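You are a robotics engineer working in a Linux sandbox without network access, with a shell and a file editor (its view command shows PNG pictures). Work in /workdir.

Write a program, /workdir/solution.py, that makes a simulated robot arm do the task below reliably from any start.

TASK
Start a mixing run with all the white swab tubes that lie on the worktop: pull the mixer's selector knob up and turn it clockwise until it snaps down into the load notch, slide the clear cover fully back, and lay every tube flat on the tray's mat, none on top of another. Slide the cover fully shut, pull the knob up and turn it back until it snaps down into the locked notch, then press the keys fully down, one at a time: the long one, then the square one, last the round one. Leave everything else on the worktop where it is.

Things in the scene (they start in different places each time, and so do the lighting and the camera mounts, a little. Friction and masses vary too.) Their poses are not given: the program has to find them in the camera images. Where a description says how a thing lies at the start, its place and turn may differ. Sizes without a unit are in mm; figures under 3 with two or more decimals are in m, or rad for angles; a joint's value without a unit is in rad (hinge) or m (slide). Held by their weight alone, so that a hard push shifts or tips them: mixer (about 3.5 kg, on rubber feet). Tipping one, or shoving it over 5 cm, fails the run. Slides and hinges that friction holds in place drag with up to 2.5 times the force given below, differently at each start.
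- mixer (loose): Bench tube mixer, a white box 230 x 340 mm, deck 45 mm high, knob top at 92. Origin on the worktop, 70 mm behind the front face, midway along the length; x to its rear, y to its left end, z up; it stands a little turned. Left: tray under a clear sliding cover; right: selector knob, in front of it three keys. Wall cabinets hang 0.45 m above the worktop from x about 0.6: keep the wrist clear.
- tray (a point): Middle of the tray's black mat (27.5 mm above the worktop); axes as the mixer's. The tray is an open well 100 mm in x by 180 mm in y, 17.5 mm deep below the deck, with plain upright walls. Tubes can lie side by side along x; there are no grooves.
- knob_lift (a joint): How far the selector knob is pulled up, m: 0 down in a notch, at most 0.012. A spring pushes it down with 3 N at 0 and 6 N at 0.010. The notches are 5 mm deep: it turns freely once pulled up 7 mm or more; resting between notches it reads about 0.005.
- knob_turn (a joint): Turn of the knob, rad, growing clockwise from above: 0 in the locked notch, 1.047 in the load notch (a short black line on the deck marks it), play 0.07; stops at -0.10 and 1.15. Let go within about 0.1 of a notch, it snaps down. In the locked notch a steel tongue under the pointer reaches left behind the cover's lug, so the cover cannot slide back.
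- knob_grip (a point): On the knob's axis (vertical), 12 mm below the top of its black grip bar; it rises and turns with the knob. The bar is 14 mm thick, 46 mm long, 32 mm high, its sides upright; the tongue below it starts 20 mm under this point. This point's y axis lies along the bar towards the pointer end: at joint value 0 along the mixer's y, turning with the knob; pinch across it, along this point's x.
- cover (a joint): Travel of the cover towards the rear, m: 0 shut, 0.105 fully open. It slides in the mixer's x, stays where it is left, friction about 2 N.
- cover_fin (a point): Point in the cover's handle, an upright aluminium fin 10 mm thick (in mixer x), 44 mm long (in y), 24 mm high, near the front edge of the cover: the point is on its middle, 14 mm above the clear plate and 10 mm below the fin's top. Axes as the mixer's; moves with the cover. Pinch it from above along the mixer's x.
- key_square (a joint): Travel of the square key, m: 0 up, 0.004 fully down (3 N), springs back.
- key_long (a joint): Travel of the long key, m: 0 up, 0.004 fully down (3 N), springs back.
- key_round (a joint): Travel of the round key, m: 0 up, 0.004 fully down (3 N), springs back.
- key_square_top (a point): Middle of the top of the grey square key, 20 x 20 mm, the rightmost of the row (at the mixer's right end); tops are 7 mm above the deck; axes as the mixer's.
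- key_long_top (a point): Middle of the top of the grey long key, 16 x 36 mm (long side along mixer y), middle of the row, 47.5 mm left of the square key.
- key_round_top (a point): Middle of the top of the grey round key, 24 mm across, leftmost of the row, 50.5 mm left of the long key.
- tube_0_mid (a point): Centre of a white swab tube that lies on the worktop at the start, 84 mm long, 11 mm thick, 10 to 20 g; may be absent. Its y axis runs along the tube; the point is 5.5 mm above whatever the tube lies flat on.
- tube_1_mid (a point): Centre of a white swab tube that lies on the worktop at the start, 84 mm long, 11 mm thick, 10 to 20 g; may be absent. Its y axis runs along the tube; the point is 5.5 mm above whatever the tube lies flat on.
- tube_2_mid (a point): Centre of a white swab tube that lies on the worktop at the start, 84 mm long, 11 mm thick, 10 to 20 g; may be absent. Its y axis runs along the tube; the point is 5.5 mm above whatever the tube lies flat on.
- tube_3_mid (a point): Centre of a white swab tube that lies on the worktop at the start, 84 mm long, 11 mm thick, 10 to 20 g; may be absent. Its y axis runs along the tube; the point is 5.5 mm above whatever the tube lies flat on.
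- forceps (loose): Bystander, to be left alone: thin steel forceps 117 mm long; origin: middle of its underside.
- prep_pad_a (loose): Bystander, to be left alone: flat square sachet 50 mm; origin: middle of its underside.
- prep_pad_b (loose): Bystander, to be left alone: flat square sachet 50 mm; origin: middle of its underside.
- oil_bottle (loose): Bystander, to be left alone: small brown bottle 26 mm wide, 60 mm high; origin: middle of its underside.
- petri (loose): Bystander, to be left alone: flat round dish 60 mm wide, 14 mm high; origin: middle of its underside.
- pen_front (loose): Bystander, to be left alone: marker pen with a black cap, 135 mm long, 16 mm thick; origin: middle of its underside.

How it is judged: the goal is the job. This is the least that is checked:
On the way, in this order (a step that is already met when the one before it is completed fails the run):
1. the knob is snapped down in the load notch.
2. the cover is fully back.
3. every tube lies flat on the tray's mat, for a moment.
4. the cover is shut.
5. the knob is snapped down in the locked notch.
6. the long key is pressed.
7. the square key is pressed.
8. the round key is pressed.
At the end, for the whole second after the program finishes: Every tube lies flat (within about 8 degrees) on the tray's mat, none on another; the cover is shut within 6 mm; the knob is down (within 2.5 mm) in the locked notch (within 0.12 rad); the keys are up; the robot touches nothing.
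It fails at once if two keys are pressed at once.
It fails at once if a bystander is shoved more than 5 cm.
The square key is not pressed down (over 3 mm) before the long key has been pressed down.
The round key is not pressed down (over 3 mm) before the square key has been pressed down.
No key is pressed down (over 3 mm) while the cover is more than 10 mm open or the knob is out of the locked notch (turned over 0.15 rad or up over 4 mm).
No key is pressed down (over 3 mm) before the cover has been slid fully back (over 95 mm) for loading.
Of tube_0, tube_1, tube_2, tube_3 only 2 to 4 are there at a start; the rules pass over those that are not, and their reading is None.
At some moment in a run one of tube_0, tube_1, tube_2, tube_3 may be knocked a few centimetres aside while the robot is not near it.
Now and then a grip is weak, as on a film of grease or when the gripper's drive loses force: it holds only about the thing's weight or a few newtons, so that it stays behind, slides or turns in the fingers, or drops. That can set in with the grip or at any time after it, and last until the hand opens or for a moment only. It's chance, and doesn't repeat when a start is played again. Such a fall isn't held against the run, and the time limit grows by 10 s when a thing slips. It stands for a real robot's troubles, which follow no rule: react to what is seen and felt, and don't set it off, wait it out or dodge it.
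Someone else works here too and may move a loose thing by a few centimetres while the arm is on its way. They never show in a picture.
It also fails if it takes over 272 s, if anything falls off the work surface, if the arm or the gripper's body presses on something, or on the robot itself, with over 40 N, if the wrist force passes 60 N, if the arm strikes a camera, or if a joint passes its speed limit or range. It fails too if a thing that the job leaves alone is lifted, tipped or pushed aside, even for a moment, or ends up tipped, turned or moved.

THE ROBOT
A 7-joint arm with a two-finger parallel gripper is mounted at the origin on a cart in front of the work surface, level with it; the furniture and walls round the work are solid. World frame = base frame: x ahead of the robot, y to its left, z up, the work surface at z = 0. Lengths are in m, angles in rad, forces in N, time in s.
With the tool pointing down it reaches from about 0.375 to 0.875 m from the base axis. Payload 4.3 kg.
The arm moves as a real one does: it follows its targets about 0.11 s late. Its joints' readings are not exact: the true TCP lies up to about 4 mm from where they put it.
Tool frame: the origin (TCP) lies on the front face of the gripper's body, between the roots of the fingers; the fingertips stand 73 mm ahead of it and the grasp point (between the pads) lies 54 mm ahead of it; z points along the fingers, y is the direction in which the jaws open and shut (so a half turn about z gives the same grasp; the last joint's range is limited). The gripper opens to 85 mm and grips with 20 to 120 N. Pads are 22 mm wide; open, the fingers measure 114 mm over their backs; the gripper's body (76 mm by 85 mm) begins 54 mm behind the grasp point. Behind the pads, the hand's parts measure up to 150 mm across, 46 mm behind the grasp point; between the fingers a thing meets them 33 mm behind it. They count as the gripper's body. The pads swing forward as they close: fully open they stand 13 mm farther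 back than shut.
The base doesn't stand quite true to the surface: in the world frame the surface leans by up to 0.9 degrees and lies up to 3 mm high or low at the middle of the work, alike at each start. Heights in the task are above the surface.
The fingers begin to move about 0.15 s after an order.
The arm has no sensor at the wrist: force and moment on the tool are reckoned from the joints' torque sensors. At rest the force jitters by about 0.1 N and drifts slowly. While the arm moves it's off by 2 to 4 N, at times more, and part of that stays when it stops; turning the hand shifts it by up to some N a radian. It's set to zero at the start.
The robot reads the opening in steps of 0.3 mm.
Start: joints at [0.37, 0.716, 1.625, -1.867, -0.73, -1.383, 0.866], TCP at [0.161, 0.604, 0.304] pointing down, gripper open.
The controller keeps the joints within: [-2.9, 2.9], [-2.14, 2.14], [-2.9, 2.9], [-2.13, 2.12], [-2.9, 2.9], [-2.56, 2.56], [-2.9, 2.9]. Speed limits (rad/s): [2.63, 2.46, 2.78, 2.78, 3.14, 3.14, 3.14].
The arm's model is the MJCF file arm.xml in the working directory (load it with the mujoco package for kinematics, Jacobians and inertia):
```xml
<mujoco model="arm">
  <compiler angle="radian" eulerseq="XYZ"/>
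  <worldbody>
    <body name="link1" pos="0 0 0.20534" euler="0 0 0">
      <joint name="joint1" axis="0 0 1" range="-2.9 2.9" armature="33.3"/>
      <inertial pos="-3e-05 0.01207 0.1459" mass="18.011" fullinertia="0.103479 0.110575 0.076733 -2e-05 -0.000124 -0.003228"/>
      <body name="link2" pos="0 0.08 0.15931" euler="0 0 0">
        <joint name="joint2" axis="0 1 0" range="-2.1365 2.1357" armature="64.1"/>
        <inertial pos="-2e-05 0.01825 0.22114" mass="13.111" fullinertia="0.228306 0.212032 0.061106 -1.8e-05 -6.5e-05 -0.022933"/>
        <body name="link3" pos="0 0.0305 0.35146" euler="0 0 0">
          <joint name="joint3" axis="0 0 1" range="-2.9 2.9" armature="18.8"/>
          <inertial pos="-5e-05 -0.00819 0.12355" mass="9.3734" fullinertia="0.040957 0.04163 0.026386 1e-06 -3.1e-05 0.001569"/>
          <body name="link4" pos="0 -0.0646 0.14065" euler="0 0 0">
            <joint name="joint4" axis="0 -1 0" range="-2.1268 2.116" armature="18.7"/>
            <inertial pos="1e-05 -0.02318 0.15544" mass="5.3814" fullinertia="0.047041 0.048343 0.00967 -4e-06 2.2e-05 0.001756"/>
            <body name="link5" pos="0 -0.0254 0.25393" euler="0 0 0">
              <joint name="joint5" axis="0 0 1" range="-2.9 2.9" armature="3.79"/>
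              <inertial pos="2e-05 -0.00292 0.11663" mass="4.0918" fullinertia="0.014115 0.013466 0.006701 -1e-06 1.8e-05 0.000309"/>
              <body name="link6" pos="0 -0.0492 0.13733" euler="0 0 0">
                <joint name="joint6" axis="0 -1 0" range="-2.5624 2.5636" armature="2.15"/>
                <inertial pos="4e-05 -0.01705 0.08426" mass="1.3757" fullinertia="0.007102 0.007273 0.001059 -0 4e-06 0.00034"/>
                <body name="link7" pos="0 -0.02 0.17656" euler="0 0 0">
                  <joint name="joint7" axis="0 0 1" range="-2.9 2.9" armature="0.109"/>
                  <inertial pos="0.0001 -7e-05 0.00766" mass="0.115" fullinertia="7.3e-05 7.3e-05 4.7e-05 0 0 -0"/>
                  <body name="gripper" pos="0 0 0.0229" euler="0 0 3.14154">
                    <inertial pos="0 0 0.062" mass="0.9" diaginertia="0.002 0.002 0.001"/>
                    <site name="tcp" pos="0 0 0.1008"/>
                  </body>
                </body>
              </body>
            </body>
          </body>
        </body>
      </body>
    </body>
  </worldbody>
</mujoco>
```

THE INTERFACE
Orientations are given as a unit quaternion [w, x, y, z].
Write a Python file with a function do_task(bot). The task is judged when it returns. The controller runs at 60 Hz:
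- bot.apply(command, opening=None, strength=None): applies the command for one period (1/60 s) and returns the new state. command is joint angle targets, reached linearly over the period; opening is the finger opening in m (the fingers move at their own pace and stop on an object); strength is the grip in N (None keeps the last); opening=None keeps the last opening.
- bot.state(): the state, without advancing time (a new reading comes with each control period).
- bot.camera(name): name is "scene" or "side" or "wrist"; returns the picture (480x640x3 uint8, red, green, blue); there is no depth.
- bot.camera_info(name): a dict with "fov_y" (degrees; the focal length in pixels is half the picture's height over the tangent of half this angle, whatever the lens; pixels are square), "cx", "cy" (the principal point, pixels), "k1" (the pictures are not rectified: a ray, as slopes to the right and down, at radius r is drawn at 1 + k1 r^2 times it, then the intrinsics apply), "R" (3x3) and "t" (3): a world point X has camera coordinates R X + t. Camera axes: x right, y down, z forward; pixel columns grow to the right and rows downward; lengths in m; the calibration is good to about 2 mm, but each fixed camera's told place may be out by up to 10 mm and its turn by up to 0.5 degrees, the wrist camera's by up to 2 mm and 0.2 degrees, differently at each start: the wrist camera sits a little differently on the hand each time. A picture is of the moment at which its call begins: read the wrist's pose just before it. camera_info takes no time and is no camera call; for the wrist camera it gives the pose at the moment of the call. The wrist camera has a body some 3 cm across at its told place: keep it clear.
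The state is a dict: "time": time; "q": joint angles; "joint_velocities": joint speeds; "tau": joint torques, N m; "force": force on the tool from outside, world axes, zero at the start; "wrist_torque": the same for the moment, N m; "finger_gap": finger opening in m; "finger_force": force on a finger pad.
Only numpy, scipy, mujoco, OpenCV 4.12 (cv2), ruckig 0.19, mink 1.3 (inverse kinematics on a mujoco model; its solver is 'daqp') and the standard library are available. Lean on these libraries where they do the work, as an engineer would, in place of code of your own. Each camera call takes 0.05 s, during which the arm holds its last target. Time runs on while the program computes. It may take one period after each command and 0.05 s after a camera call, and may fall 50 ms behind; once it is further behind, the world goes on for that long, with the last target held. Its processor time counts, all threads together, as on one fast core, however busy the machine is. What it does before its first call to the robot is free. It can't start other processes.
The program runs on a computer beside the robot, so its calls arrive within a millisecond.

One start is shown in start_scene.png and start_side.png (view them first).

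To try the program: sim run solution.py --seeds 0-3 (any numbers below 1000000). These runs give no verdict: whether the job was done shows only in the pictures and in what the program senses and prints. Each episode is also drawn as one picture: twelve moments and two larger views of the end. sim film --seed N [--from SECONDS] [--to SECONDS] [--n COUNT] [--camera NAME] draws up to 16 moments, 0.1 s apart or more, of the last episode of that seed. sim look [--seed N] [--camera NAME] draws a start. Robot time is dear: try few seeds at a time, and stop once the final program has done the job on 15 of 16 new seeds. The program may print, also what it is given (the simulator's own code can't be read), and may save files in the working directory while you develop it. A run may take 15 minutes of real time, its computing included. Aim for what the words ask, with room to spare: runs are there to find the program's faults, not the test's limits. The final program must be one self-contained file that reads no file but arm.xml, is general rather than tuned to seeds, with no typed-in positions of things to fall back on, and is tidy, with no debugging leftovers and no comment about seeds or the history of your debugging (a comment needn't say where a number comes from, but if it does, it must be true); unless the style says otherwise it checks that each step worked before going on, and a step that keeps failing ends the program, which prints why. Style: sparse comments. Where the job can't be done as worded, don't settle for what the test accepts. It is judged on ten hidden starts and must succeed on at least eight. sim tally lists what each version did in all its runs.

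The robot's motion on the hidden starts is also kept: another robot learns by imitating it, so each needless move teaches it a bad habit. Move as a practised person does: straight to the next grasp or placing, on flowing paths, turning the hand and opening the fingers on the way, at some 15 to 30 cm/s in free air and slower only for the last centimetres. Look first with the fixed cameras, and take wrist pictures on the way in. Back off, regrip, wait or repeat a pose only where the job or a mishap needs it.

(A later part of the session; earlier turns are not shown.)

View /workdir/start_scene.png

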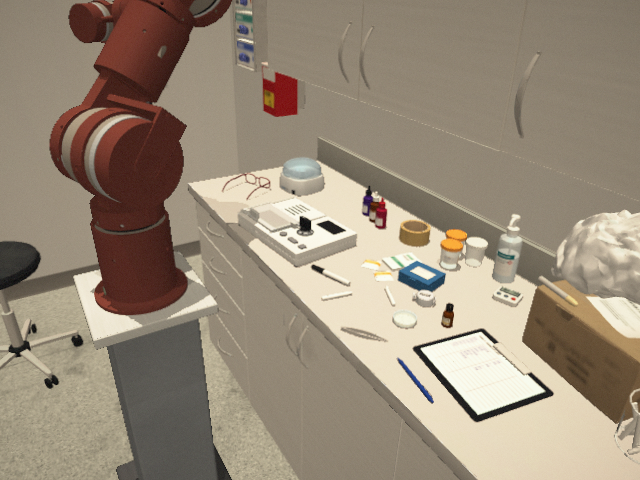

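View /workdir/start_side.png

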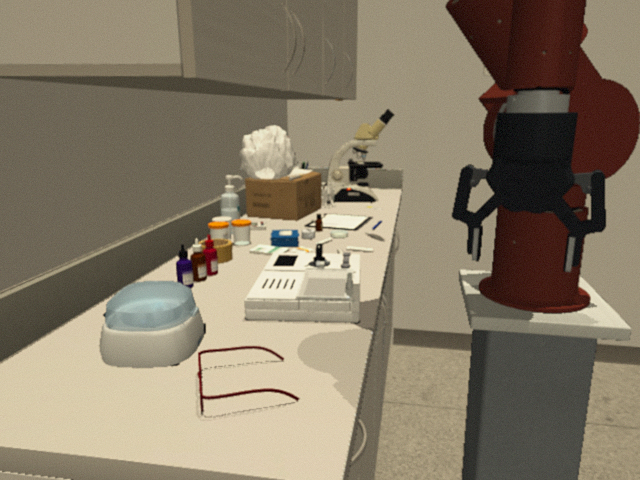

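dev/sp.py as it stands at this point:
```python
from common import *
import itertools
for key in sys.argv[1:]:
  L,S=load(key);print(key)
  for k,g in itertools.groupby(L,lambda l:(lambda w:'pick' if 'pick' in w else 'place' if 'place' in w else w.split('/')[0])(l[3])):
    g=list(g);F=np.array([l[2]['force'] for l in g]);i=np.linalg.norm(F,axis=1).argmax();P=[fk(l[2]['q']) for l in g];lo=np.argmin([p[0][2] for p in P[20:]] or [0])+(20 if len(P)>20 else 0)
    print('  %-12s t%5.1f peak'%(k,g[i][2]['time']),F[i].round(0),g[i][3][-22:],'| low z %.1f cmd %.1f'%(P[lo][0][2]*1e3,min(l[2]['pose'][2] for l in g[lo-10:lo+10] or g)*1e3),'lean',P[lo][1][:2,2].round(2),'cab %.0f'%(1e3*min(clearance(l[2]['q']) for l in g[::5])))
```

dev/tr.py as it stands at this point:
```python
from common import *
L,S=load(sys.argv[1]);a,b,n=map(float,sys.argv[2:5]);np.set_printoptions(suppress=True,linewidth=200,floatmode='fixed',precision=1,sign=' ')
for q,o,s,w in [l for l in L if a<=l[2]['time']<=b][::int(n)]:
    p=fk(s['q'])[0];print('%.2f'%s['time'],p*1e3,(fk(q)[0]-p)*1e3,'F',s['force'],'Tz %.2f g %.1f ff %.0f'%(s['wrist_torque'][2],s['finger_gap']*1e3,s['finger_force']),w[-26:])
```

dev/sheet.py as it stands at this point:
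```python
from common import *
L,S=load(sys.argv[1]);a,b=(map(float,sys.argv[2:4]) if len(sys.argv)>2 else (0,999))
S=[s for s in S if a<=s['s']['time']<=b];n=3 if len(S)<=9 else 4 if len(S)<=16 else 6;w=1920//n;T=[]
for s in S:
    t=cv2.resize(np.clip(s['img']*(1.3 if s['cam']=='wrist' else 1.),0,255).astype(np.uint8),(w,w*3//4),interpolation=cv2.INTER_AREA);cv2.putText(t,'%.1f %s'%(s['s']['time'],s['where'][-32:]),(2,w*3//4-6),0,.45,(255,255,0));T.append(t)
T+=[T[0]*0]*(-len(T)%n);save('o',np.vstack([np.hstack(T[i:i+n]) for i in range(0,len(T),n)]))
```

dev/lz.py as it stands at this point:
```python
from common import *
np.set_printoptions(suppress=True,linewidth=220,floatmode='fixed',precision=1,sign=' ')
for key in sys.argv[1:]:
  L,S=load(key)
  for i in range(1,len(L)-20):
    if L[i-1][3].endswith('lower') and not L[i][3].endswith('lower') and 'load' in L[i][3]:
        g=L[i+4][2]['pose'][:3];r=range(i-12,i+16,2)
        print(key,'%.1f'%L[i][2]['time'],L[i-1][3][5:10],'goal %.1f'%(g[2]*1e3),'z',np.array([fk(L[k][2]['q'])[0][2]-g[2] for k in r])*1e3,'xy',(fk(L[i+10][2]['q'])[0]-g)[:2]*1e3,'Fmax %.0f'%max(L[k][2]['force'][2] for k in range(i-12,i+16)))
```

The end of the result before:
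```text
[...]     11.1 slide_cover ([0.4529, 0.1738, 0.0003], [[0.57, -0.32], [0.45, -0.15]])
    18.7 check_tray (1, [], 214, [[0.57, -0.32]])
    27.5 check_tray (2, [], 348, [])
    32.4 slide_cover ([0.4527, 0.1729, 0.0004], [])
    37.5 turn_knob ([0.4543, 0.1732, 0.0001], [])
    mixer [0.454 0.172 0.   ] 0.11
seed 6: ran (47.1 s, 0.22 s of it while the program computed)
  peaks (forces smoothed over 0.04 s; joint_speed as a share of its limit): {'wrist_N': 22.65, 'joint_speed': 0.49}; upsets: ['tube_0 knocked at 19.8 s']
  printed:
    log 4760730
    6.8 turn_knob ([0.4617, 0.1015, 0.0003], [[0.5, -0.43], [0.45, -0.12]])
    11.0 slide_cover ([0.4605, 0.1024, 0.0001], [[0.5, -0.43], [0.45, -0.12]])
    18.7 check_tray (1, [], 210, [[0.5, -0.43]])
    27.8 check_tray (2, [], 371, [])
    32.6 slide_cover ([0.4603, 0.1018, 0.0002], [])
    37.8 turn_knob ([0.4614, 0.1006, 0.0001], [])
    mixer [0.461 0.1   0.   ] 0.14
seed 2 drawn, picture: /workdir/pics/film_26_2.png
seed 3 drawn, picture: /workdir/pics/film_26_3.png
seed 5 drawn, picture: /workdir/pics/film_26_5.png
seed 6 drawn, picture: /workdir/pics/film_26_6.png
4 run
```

```bash
cd /workdir/dev && python sp.py 4819787 4757494; python tr.py 4757494 29.5 33.5 5; python sheet.py 4757494 27 53
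```

View /workdir/dev/o.png

View /workdir/pics/film_26_2.png

```text
4819787
  turn_knob    t  4.4 peak [  0. -16.  -6.] turn_knob | low z 79.4 cmd 80.4 lean [0.01 0.01] cab 36
  slide_cover  t 10.4 peak [-16.  -5.  12.] ide_cover/release/wait | low z 68.8 cmd 69.3 lean [ 0.02 -0.  ] cab 36
  load         t 11.1 peak [ 1. -1. -2.] load/bridge_picture | low z 100.5 cmd 114.3 lean [0.04 0.  ] cab 46
  pick         t 14.4 peak [ 3.  0. 17.] load/pick/grip/wait | low z 13.9 cmd 13.4 lean [ 0. -0.] cab 31
  place        t 17.8 peak [-4. -5. 55.] load/place/release | low z 23.3 cmd 16.5 lean [ 0. -0.] cab 25
  pick         t 19.7 peak [4. 1. 2.] load/pick/reach_for | low z 12.4 cmd 14.1 lean [0.06 0.  ] cab 30
  place        t 24.8 peak [ 4. -3. -1.] load/place/hover | low z 23.7 cmd 17.2 lean [0.11 0.  ] cab 28
  slide_cover  t 30.2 peak [-11.  -8.  -7.] slide_cover/push | low z 67.9 cmd 69.4 lean [ 0.01 -0.  ] cab 39
  turn_knob    t 34.6 peak [ 10. -13.  12.] turn_knob/grip/wait | low z 78.8 cmd 80.1 lean [ 0.01 -0.01] cab 35
  press        t 44.6 peak [-6. -6. 24.] press/rise | low z 56.9 cmd 56.4 lean [0. 0.] cab 36
  rise         t 44.9 peak [ 0. -2. -3.] rise | low z 93.8 cmd 86.3 lean [0. 0.] cab 91
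4757494
  turn_knob    t  5.8 peak [ -7. -12.  -6.] turn_knob | low z 79.3 cmd 80.2 lean [0.02 0.01] cab 36
  slide_cover  t 10.3 peak [-20.   3.  16.] ide_cover/release/wait | low z 68.9 cmd 69.4 lean [ 0.04 -0.  ] cab 37
  load         t 11.1 peak [ 1. -1. -2.] load/bridge_picture | low z 102.2 cmd 114.8 lean [0.07 0.  ] cab 44
  pick         t 15.1 peak [-4. -0.  4.] load/pick/grip/wait | low z 11.5 cmd 13.2 lean [-0.  0.] cab 36
  place        t 15.8 peak [-5. -1. -3.] load/place/hover | low z 23.1 cmd 16.3 lean [ 0.01 -0.  ] cab 33
  pick         t 22.7 peak [-1. -2. 17.] load/pick/grip/wait | low z 13.4 cmd 13.5 lean [-0.  0.] cab 18
  place        t 22.8 peak [-2. -3. 13.] load/place/rise | low z 22.8 cmd 16.6 lean [-0.  0.] cab 19
  pick         t 30.9 peak [-1.  2. 16.] load/pick/grip/wait | low z 14.1 cmd 13.7 lean [ 0. -0.] cab 18
  place        t 30.9 peak [ 1.  1. 11.] load/place/rise | low z 22.3 cmd 16.8 lean [-0.  0.] cab 42
  load         t 32.1 peak [-1. -1. -3.] load/search/rise | low z 78.1 cmd 74.5 lean [0.02 0.  ] cab 31
  pick         t 33.9 peak [-2.  3. 17.] load/pick/grip/wait | low z 14.1 cmd 13.7 lean [0. 0.] cab 23
  place        t 33.9 peak [ 1.  1. 12.] load/place/rise | low z 22.3 cmd 16.8 lean [-0.  0.] cab 17
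  pick         t 42.4 peak [-2. -0. 18.] load/pick/grip/wait | low z 14.6 cmd 13.9 lean [ 0. -0.] cab 18
  place        t 42.5 peak [ 1.  0. 13.] load/place/rise | low z 22.0 cmd 16.9 lean [-0.  0.] cab 18
  slide_cover  t 51.4 peak [15.  6. -1.] slide_cover/release | low z 68.0 cmd 69.4 lean [ 0.03 -0.  ] cab 38
  turn_knob    t 54.8 peak [ -1. -14.  -7.] turn_knob | low z 78.3 cmd 79.5 lean [ 0.02 -0.01] cab 35
  press        t 64.2 peak [ 1.  3. 23.] press/rise | low z 56.9 cmd 56.4 lean [0. 0.] cab 36
  rise         t 64.5 peak [ 2. -2. -3.] rise | low z 93.6 cmd 86.1 lean [0. 0.] cab 85
29.50 [ 477.4 -284.6  124.5] [ 2.1 -2.7 -1.8] F [-1.2 -0.8  1.4] Tz -0.07 g 41.9 ff 0 load/pick/reach_for
29.58 [ 477.0 -288.3  123.8] [ 1.8 -2.8 -4.3] F [-1.2  0.3  1.1] Tz -0.05 g 41.9 ff 0 load/pick/reach_for
29.67 [ 476.4 -291.2  121.3] [ 0.7 -3.8 -7.9] F [-0.7 -0.5  1.6] Tz -0.08 g 41.9 ff 0 load/pick/reach_for
29.75 [ 476.3 -294.1  116.3] [  0.6  -6.7 -10.8] F [-1.8 -0.4  2.0] Tz -0.10 g 41.9 ff 0 load/pick/reach_for
29.83 [ 478.1 -298.5  108.5] [ -0.3  -8.0 -12.1] F [-1.3 -1.2  1.7] Tz -0.14 g 41.9 ff 0 load/pick/reach_for
29.97 [ 477.4 -305.7   91.2] [  0.2  -5.1 -12.8] F [-0.9 -1.6  2.0] Tz -0.12 g 41.9 ff 0 load/pick/reach_for/lower
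30.05 [ 476.4 -308.8   79.5] [  0.7  -2.8 -12.9] F [-0.5 -1.7  2.1] Tz -0.11 g 41.9 ff 0 load/pick/reach_for/lower
30.13 [ 476.1 -310.6   67.4] [ -1.8   1.1 -13.6] F [ 1.1 -1.3  1.2] Tz -0.01 g 33.8 ff 0 load/pick/reach_for/lower
30.22 [ 475.7 -310.8   54.9] [ -1.1   0.9 -12.2] F [-0.4 -0.2  1.0] Tz -0.03 g 23.2 ff 0 load/pick/reach_for/lower
30.30 [ 477.6 -311.6   44.0] [ -2.6   0.4 -10.9] F [-0.4 -0.7  1.3] Tz -0.09 g 22.9 ff 0 load/pick/reach_for/lower
30.38 [ 478.7 -312.0   34.4] [-3.4  0.3 -9.6] F [-0.1 -1.1  1.3] Tz -0.08 g 22.9 ff 0 load/pick/reach_for/lower
30.47 [ 477.9 -311.2   26.0] [-2.2 -0.5 -6.9] F [-0.6 -1.8  1.1] Tz -0.15 g 22.9 ff 0 load/pick/reach_for/lower
30.55 [ 476.8 -310.3   19.5] [-0.8 -1.3 -3.7] F [-0.5 -1.5  0.1] Tz -0.11 g 22.9 ff 0 load/pick/reach_for/lower
30.63 [ 476.5 -309.9   15.7] [-0.2 -1.6 -1.6] F [-1.0 -1.7  0.7] Tz -0.15 g 22.9 ff 0 load/pick/grip
30.72 [ 477.0 -310.1   14.2] [-0.7 -1.2 -0.6] F [-0.8 -1.6  0.5] Tz -0.11 g 22.9 ff 0 load/pick/grip/wait
30.80 [ 477.4 -310.4   14.1] [-1.0 -0.8 -0.4] F [-0.6 -1.2  0.5] Tz -0.09 g 19.3 ff 0 load/pick/grip/wait
30.88 [ 477.3 -310.7   14.2] [-0.8 -0.5 -0.5] F [ 0.7  0.1  8.7] Tz -0.11 g 10.0 ff 23 load/pick/grip/wait
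30.97 [ 477.1 -311.0   14.2] [-0.2 -0.4  1.9] F [  0.9   0.4  11.1] Tz -0.12 g 10.0 ff 23 load/place/rise
31.05 [ 477.2 -311.1   14.3] [ 1.1 -0.7  4.1] F [-0.4 -1.4 -0.2] Tz -0.09 g 10.0 ff 22 load/place/rise
31.13 [ 477.5 -311.3   15.6] [ 1.1 -0.2  7.2] F [-0.3 -1.6 -0.9] Tz -0.12 g 10.6 ff 9 load/place/rise
31.22 [ 475.6 -310.3   18.7] [ 2.5 -0.7 12.0] F [ 0.0 -1.8 -2.3] Tz -0.10 g 10.9 ff 1 load/place/rise
31.30 [ 473.7 -309.5   25.7] [ 3.9 -0.8 16.5] F [ 0.3 -1.1 -2.3] Tz -0.03 g 9.0 ff 0 load/place/hover
31.38 [ 473.9 -310.0   37.5] [  3.0   0.9  18.6] F [ 0.3 -1.0 -2.8] Tz -0.02 g 0.3 ff 0 load/place/brake
31.47 [ 475.5 -310.4   53.0] [-0.6  3.7 12.7] F [-0.0 -0.9 -1.5] Tz -0.07 g 0.0 ff 0 load/place/brake
31.55 [ 477.4 -310.0   67.4] [-2.0  3.3  3.4] F [-0.3 -0.5 -2.8] Tz -0.06 g 0.0 ff 0 load/place/brake
31.63 [ 479.1 -310.4   76.4] [-2.5  2.1 -4.1] F [-0.2  0.2 -1.0] Tz -0.01 g 0.0 ff 0 load/search/rise
31.72 [ 478.3 -310.8   77.8] [-1.8  2.2 -3.3] F [-0.2 -0.2 -1.0] Tz 0.00 g 0.0 ff 0 load/search/rise
31.80 [ 476.7 -309.8   76.6] [-1.5  1.3  2.1] F [ 0.7 -0.4 -0.7] Tz 0.02 g 8.4 ff 0 load/search/rise
31.88 [ 475.4 -307.7   76.6] [-1.4  0.3  8.2] F [ 0.4 -0.6 -1.2] Tz 0.00 g 20.9 ff 0 load/search/rise
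31.97 [ 475.5 -306.2   80.2] [-0.6 -1.2 13.9] F [-1.2 -0.4 -2.3] Tz -0.10 g 33.2 ff 0 load/search/rise
32.05 [ 476.2 -306.4   89.2] [ 1.2 -2.2 15.7] F [-0.6 -0.2 -2.2] Tz -0.06 g 45.7 ff 0 load/search/rise
32.13 [ 476.6 -307.5  101.6] [ 1.3 -1.2 12.2] F [-0.4 -0.9 -2.3] Tz -0.07 g 58.0 ff 0 load/search/rise
32.22 [ 476.2 -308.4  113.4] [ 1.0  0.2  7.8] F [-0.5 -0.9 -0.9] Tz -0.08 g 69.9 ff 0 load/search/bridge_picture
32.45 [ 475.3 -308.1  125.9] [ 0.1 -0.1 -3.2] F [-0.9 -1.1 -1.8] Tz -0.12 g 85.0 ff 0 load/pick/reach_for
32.53 [ 475.6 -308.2  125.3] [ 0.8  0.0 -4.7] F [-1.2 -1.5 -0.7] Tz -0.15 g 79.5 ff 0 load/pick/reach_for
32.62 [ 475.1 -307.9  122.1] [-3.0 -1.2 -7.0] F [-1.3 -1.7  0.4] Tz -0.20 g 68.3 ff 0 load/pick/reach_for
32.70 [ 473.9 -308.8  117.6] [-0.3  0.7 -9.2] F [-1.4 -0.9  1.2] Tz -0.08 g 56.0 ff 0 load/pick/reach_for
32.78 [ 475.3 -310.6  111.6] [ -1.3   2.0 -11.9] F [-0.3 -1.3  1.8] Tz -0.10 g 43.5 ff 0 load/pick/reach_for
32.92 [ 474.2 -311.6   96.0] [  0.4   2.5 -13.4] F [-0.9 -1.1  1.4] Tz -0.09 g 41.9 ff 0 load/pick/reach_for/lower
33.00 [ 473.3 -310.8   84.3] [  2.7   0.9 -12.7] F [-0.5 -1.6  1.6] Tz -0.10 g 41.9 ff 0 load/pick/reach_for/lower
33.08 [ 473.8 -309.2   71.9] [  1.0   0.2 -12.4] F [-0.9 -1.6  2.0] Tz -0.14 g 38.3 ff 0 load/pick/reach_for/lower
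33.17 [ 475.0 -307.5   59.4] [ -0.8   0.1 -12.2] F [-2.0 -0.9  0.3] Tz -0.14 g 26.1 ff 0 load/pick/reach_for/lower
33.25 [ 476.5 -306.4   47.8] [ -2.2  -1.8 -10.8] F [-1.3 -2.7  1.3] Tz -0.23 g 22.9 ff 0 load/pick/reach_for/lower
33.33 [ 476.7 -306.2   37.2] [-2.3 -2.5 -9.1] F [-0.3 -1.2  1.4] Tz -0.08 g 22.9 ff 0 load/pick/reach_for/lower
33.42 [ 475.7 -306.2   28.1] [-1.1 -2.5 -7.1] F [-0.5 -1.2 -0.2] Tz -0.09 g 22.9 ff 0 load/pick/reach_for/lower
33.50 [ 475.1 -306.2   21.1] [-0.3 -2.3 -4.2] F [-0.9 -0.6  0.1] Tz -0.08 g 22.9 ff 0 load/pick/reach_for/lower
```

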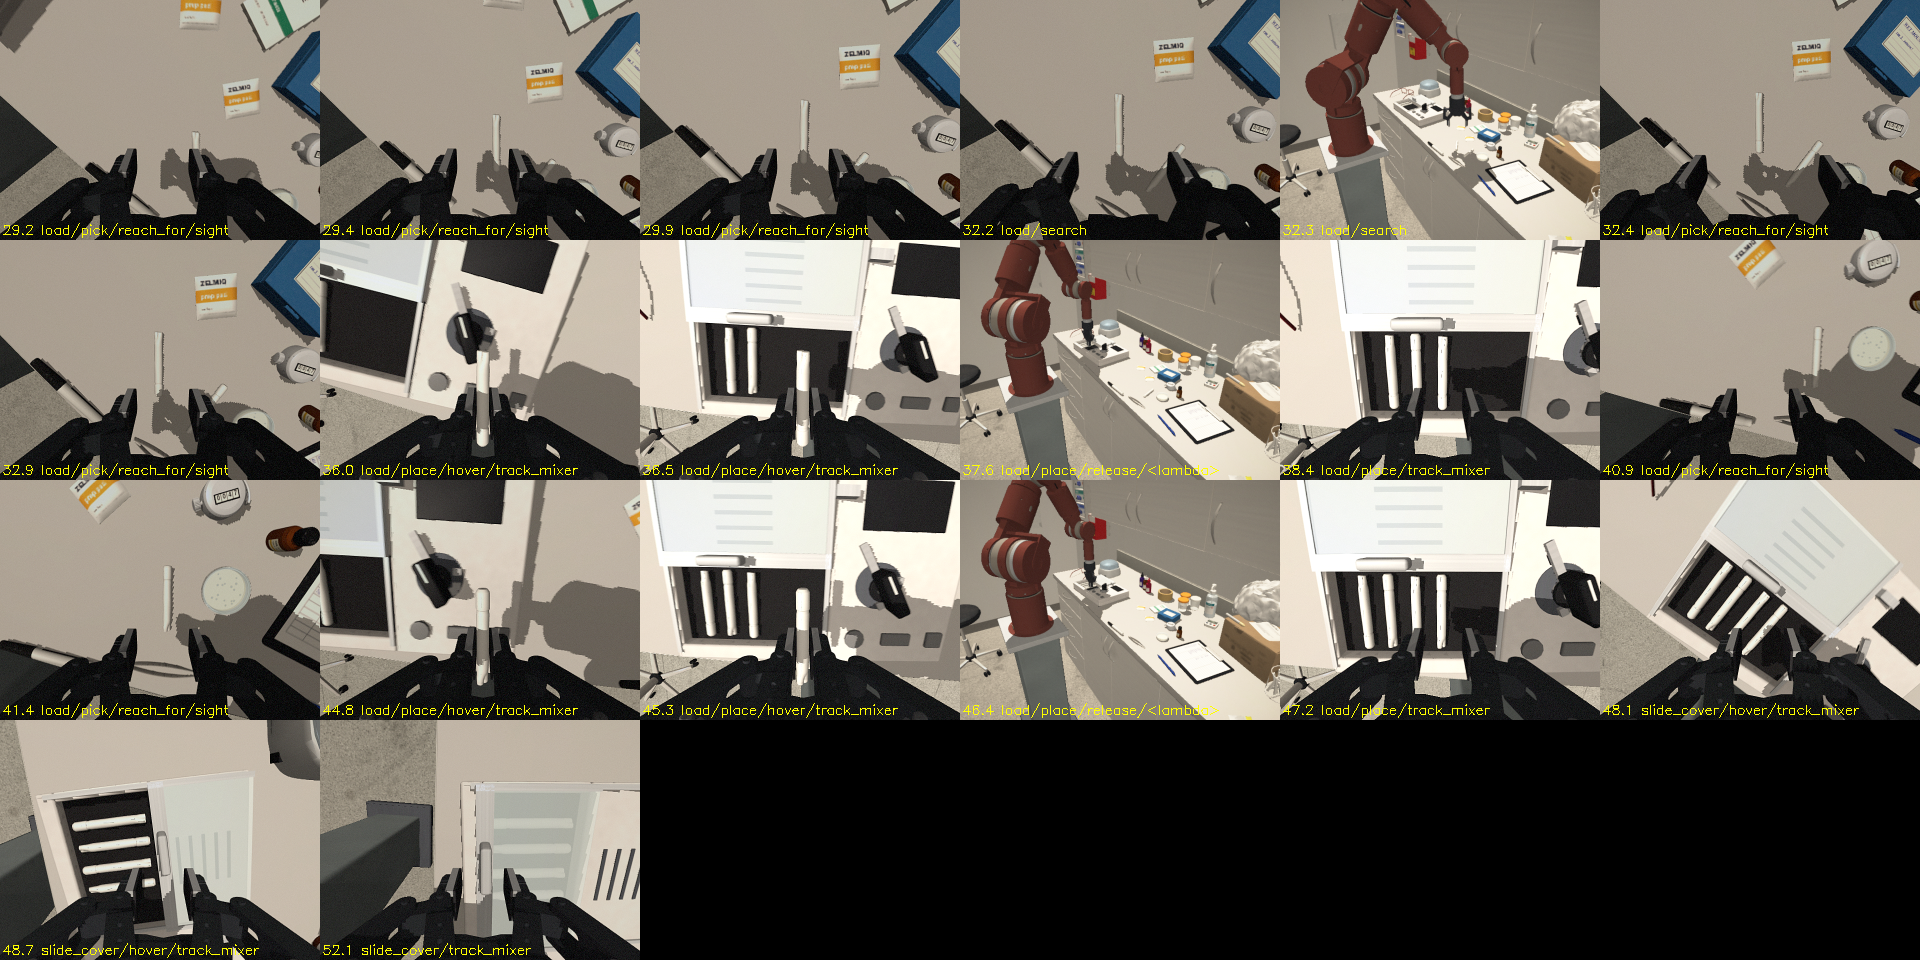

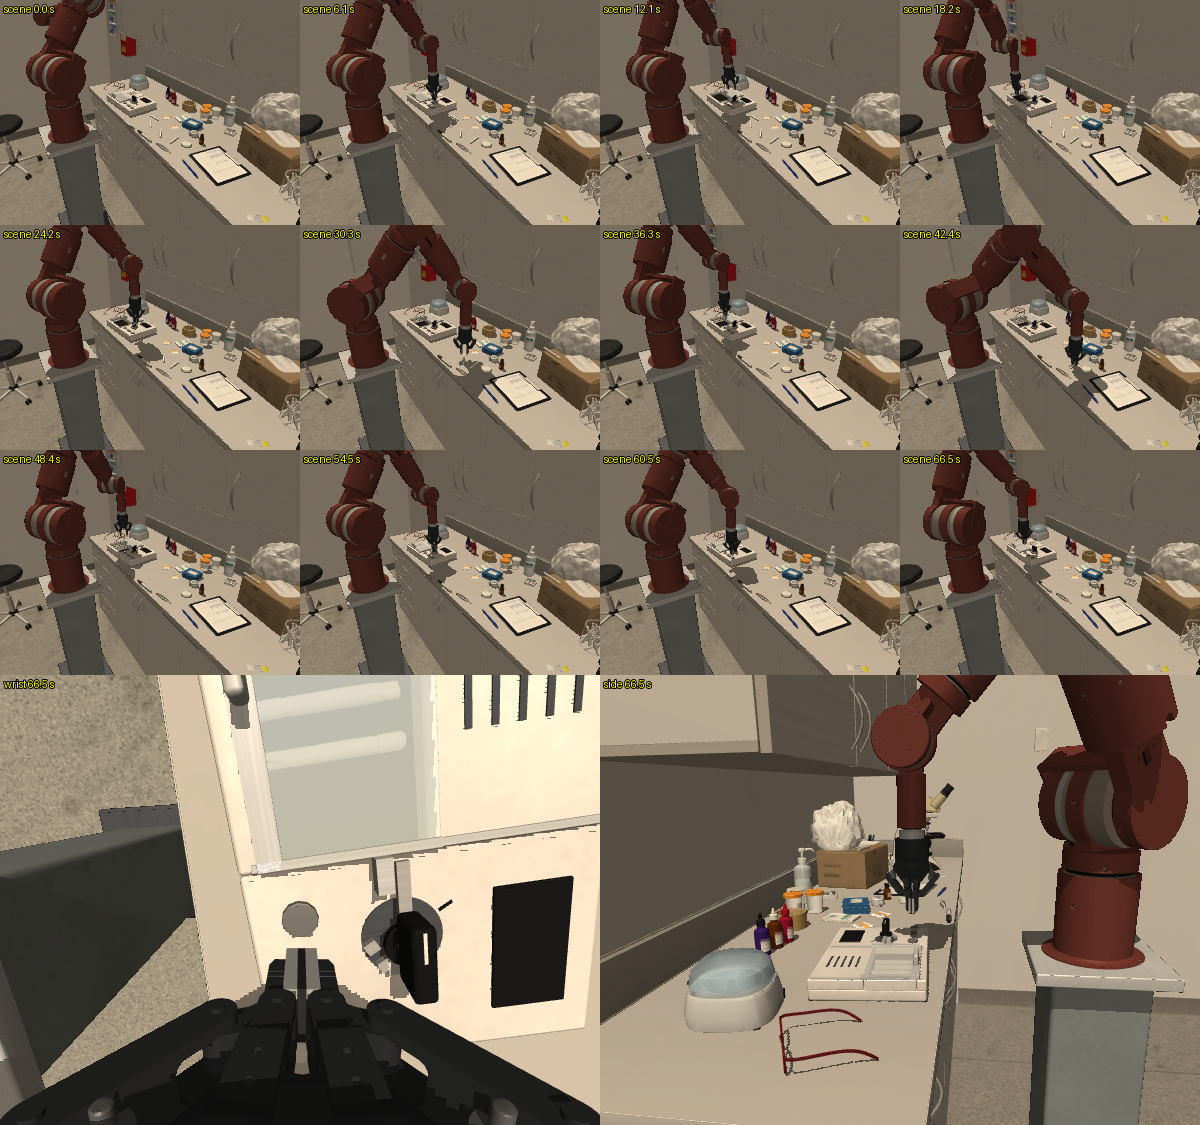

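```bash
cd /workdir/dev && python tr.py 4819787 17.4 18.1 1; python lz.py 4819787 4757494 4687590 4760730; python sheet.py 4819787 13 19
```

View /workdir/dev/o.png

```text
17.41 [ 438.7  300.1   87.2] [ -1.2   0.5 -13.4] F [ 3.0 -1.3  1.0] Tz -0.28 g 9.7 ff 21 load/place/lower
17.43 [ 438.4  299.9   84.7] [ -0.9   0.7 -13.0] F [ 2.0 -1.0  1.5] Tz -0.18 g 9.7 ff 21 load/place/lower
17.44 [ 438.2  299.8   82.2] [ -0.6   0.9 -12.5] F [ 2.3 -1.5  1.1] Tz -0.16 g 9.7 ff 21 load/place/lower
17.46 [ 438.0  299.6   79.7] [ -0.4   1.1 -12.1] F [ 2.7 -1.3  0.4] Tz -0.27 g 9.7 ff 21 load/place/lower
17.48 [ 437.8  299.4   77.2] [ -0.2   1.3 -11.6] F [ 2.4 -0.9  0.1] Tz -0.25 g 9.7 ff 21 load/place/lower
17.49 [ 437.6  299.3   74.8] [ -0.0   1.4 -11.1] F [ 2.4 -1.1 -0.0] Tz -0.25 g 9.7 ff 21 load/place/lower
17.51 [ 437.5  299.2   72.4] [  0.1   1.5 -10.5] F [ 3.1 -1.1 -0.7] Tz -0.32 g 9.7 ff 21 load/place/lower
17.52 [ 437.4  299.1   70.1] [ 0.3  1.7 -9.9] F [ 3.0 -1.5  0.2] Tz -0.29 g 9.7 ff 21 load/place/lower
17.54 [ 437.3  299.0   67.9] [ 0.4  1.8 -9.5] F [ 3.0 -1.4 -0.1] Tz -0.26 g 9.7 ff 21 load/place/lower
17.56 [ 437.2  298.9   65.8] [ 0.5  1.8 -9.1] F [ 3.1 -2.2  0.2] Tz -0.16 g 9.7 ff 21 load/place/lower
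17.57 [ 437.1  298.8   63.7] [ 0.5  1.9 -8.6] F [ 3.2 -1.8  0.1] Tz -0.28 g 9.7 ff 21 load/place/lower
17.59 [ 437.1  298.8   61.7] [ 0.6  1.9 -8.1] F [ 2.3 -1.2 -0.4] Tz -0.23 g 9.7 ff 21 load/place/lower
17.61 [ 437.1  298.8   59.8] [ 0.6  1.9 -7.6] F [ 2.3 -0.8 -0.4] Tz -0.24 g 9.7 ff 21 load/place/lower
17.62 [ 437.1  298.8   58.0] [ 0.5  1.9 -7.0] F [ 2.4 -1.2  0.0] Tz -0.20 g 9.7 ff 21 load/place/lower
17.64 [ 437.2  298.9   56.3] [ 0.5  1.9 -6.4] F [ 2.4 -1.0  0.1] Tz -0.24 g 9.7 ff 21 load/place/lower
17.66 [ 437.2  299.0   54.7] [ 0.5  1.8 -5.8] F [ 2.7 -1.3 -0.1] Tz -0.24 g 9.7 ff 21 load/place/lower
17.68 [ 437.3  299.1   53.2] [ 0.4  1.7 -5.2] F [ 2.3 -1.0 -0.4] Tz -0.24 g 9.7 ff 21 load/place/lower
17.69 [ 437.3  299.2   51.8] [ 0.4  1.6 -4.6] F [ 2.5 -1.3 -0.0] Tz -0.24 g 9.7 ff 21 load/place/lower
17.71 [ 437.3  299.3   50.5] [ 0.4  1.4 -4.0] F [ 2.5 -1.2  0.0] Tz -0.21 g 9.7 ff 21 load/place/lower
17.73 [ 437.3  299.4   49.3] [ 0.4  1.3 -3.3] F [ 2.8 -1.5  0.4] Tz -0.22 g 9.7 ff 21 load/place/lower
17.74 [ 437.4  299.6   48.2] [ 0.4  1.2 -2.8] F [ 2.7 -1.8 -0.1] Tz -0.16 g 9.7 ff 21 load/place/lower
17.76 [ 437.4  299.7   47.2] [ 0.4  1.1 -2.4] F [ 2.8 -1.4 -0.3] Tz -0.21 g 9.7 ff 21 load/place/lower
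17.77 [ 437.3  299.8   46.3] [ 0.4  1.0 -2.0] F [ 2.9 -1.6 -0.4] Tz -0.18 g 9.7 ff 21 load/place/lower
17.79 [ 437.3  299.8   45.6] [ 0.4  0.9 -1.7] F [-0.0 -3.9 27.9] Tz -0.17 g 9.7 ff 24 load/place/lower
17.81 [ 437.4  299.9   45.2] [-0.1 -0.0  1.5] F [-4.5 -5.0 54.5] Tz -0.17 g 9.7 ff 27 load/place/release
17.88 [ 437.5  300.1   44.3] [-0.2 -0.3  2.3] F [  2.6 -10.0  38.2] Tz -0.12 g 9.7 ff 30 load/place/release/wait
17.89 [ 437.5  300.2   44.4] [-0.1 -0.4  2.3] F [  4.5 -12.8  34.3] Tz -0.14 g 9.7 ff 29 load/place/release/wait
17.91 [ 437.4  300.3   44.4] [-0.1 -0.5  2.2] F [  6.1 -15.0  30.6] Tz -0.15 g 9.7 ff 29 load/place/release/wait
17.93 [ 437.4  300.4   44.5] [-0.1 -0.6  2.1] F [  6.5 -16.3  25.4] Tz -0.18 g 9.7 ff 28 load/place/release/wait
17.94 [ 437.4  300.5   44.6] [-0.1 -0.7  2.0] F [  4.6 -12.6  18.8] Tz -0.18 g 9.7 ff 28 load/place/release/wait
17.96 [ 437.4  300.7   44.7] [-0.1 -0.9  1.9] F [ 3.6 -2.2  0.4] Tz -0.23 g 10.9 ff 1 load/place/release/wait
17.98 [ 437.4  300.9   44.8] [-0.0 -1.0  1.9] F [ 2.9 -1.4 -0.9] Tz -0.24 g 13.2 ff 0 load/place/release/wait
17.99 [ 437.4  300.9   44.8] [-0.0 -1.1  1.8] F [ 3.7 -1.7 -0.7] Tz -0.27 g 15.5 ff 0 load/place/release/wait
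18.01 [ 437.3  301.0   44.9] [ 0.0 -1.2  2.0] F [ 3.2 -1.7 -0.9] Tz -0.25 g 17.7 ff 0 load/place/rise
18.02 [ 437.3  301.1   44.9] [ 0.0 -1.3  2.2] F [ 3.2 -1.5 -1.0] Tz -0.23 g 18.7 ff 0 load/place/rise
18.04 [ 437.3  301.1   44.9] [ 0.1 -1.3  2.4] F [ 3.3 -2.1 -1.0] Tz -0.18 g 19.0 ff 0 load/place/rise
18.06 [ 437.2  301.2   44.9] [ 0.1 -1.4  2.7] F [ 3.0 -1.9 -1.1] Tz -0.17 g 19.0 ff 0 load/place/rise
18.07 [ 437.2  301.2   44.9] [ 0.1 -1.4  3.0] F [ 3.1 -2.2 -1.4] Tz -0.17 g 19.0 ff 0 load/place/rise
18.09 [ 437.2  301.3   45.0] [ 0.1 -1.5  3.4] F [ 3.2 -2.5 -1.2] Tz -0.14 g 19.0 ff 0 load/place/rise
4819787 14.2 pick/ goal 13.4 z [ 13.5  10.6   8.0   5.8   4.1   2.8   1.8   1.2   0.8   0.6   0.5   0.5   0.5   0.5] xy [ 0.4  0.5] Fmax 17
4819787 17.8 place goal 46.6 z [13.2  9.7  6.5  3.8  1.5 -0.3 -1.5 -2.3 -2.1 -1.9 -1.8 -1.8 -1.7 -1.7] xy [-0.0  1.3] Fmax 55
4819787 22.4 pick/ goal 14.1 z [14.3 11.1  8.2  5.7  3.5  1.7  0.3 -0.8 -1.5 -1.8 -1.6 -1.4 -1.0 -0.6] xy [-0.0 -0.4] Fmax 3
4819787 26.6 place goal 43.7 z [ 12.5   9.5   6.9   4.8   3.2   2.0   1.1   0.3   0.2   0.2   0.2   0.2   0.2   0.3] xy [ 0.1  0.3] Fmax 2
4757494 14.8 pick/ goal 13.2 z [11.6  8.3  5.3  2.7  0.6 -0.9 -1.6 -1.6 -1.4 -1.2 -1.0 -0.7 -0.3  0.0] xy [-0.4 -0.2] Fmax 4
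4757494 18.3 place goal 42.8 z [ 13.5  10.4   7.7   5.4   3.6   2.2   1.2   0.2   0.2   0.2   0.2   0.2   0.2   0.2] xy [ 0.1  0.2] Fmax 3
4757494 22.5 pick/ goal 13.5 z [12.8  9.8  7.2  5.0  3.3  1.9  1.0  0.4  0.0 -0.1 -0.1 -0.1 -0.1 -0.1] xy [-0.9  0.2] Fmax 17
4757494 26.1 place goal 42.3 z [ 14.0  10.8   8.1   5.8   4.0   2.5   1.5   0.3   0.3   0.3   0.3   0.3   0.3   0.3] xy [-0.1  0.6] Fmax 2
4757494 30.6 pick/ goal 13.7 z [ 15.5  12.3   9.4   6.9   4.8   3.2   2.0   1.2   0.7   0.4   0.4   0.4   0.4   0.4] xy [ 0.9  0.7] Fmax 16
4757494 33.6 pick/ goal 13.7 z [ 14.4  11.4   8.6   6.3   4.4   2.9   1.8   1.1   0.6   0.4   0.4   0.4   0.4   0.4] xy [ 0.7  0.4] Fmax 17
4757494 37.6 place goal 42.7 z [ 13.6  10.5   7.9   5.6   3.9   2.5   1.5   0.4   0.3   0.3   0.3   0.3   0.3   0.3] xy [ 0.3 -0.0] Fmax 2
4757494 42.1 pick/ goal 13.9 z [ 14.9  12.1   9.4   7.1   5.2   3.6   2.4   1.6   1.1   0.8   0.7   0.7   0.7   0.7] xy [ 0.7  0.4] Fmax 18
4757494 46.4 place goal 43.1 z [ 13.2  10.2   7.5   5.3   3.5   2.2   1.3   0.3   0.3   0.3   0.3   0.3   0.3   0.3] xy [ 0.1  0.2] Fmax 1
4687590 14.2 pick/ goal 13.0 z [ 13.2  10.1   7.4   5.1   3.4   2.2   1.3   0.8   0.6   0.6   0.5   0.5   0.5   0.5] xy [-0.5 -1.1] Fmax 15
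4687590 17.5 place goal 42.5 z [ 13.5  10.4   7.7   5.5   3.7   2.3   1.4   0.3   0.3   0.2   0.2   0.2   0.2   0.3] xy [ 0.2 -0.0] Fmax 0
4687590 21.6 pick/ goal 13.2 z [ 14.5  11.8   9.3   7.1   5.2   3.7   2.5   1.6   1.1   0.8   0.7   0.7   0.7   0.7] xy [-0.3 -0.7] Fmax 17
4687590 25.3 place goal 42.7 z [ 13.2  10.1   7.4   5.2   3.4   2.1   1.2   0.3   0.2   0.2   0.2   0.2   0.2   0.3] xy [ 0.2  0.1] Fmax -0
4687590 29.8 pick/ goal 13.3 z [ 11.1   8.6   6.5   4.9   3.6   2.8   2.1   1.7   1.5   1.3   1.3   1.3   1.3   1.3] xy [-0.0 -0.8] Fmax 16
4687590 33.7 place goal 43.3 z [ 12.7   9.7   7.1   5.0   3.3   2.0   1.2   0.3   0.2   0.2   0.2   0.2   0.2   0.3] xy [-0.1  0.7] Fmax -1
4760730 14.4 pick/ goal 13.0 z [ 13.6  10.5   7.9   5.7   4.0   2.7   1.7   1.1   0.8   0.6   0.6   0.6   0.6   0.5] xy [-0.1 -0.6] Fmax 19
4760730 17.8 place goal 42.5 z [ 13.4  10.3   7.6   5.3   3.5   2.2   1.3   0.3   0.3   0.2   0.2   0.2   0.2   0.3] xy [-0.1  0.6] Fmax 1
4760730 22.5 pick/ goal 13.5 z [ 15.1  12.1   9.4   7.0   4.9   3.3   2.1   1.3   0.8   0.5   0.5   0.5   0.5   0.5] xy [ 0.0 -0.0] Fmax 16
4760730 26.9 place goal 42.5 z [ 13.4  10.3   7.6   5.4   3.6   2.3   1.3   0.3   0.3   0.3   0.2   0.2   0.2   0.3] xy [ 0.2  0.0] Fmax 2
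```

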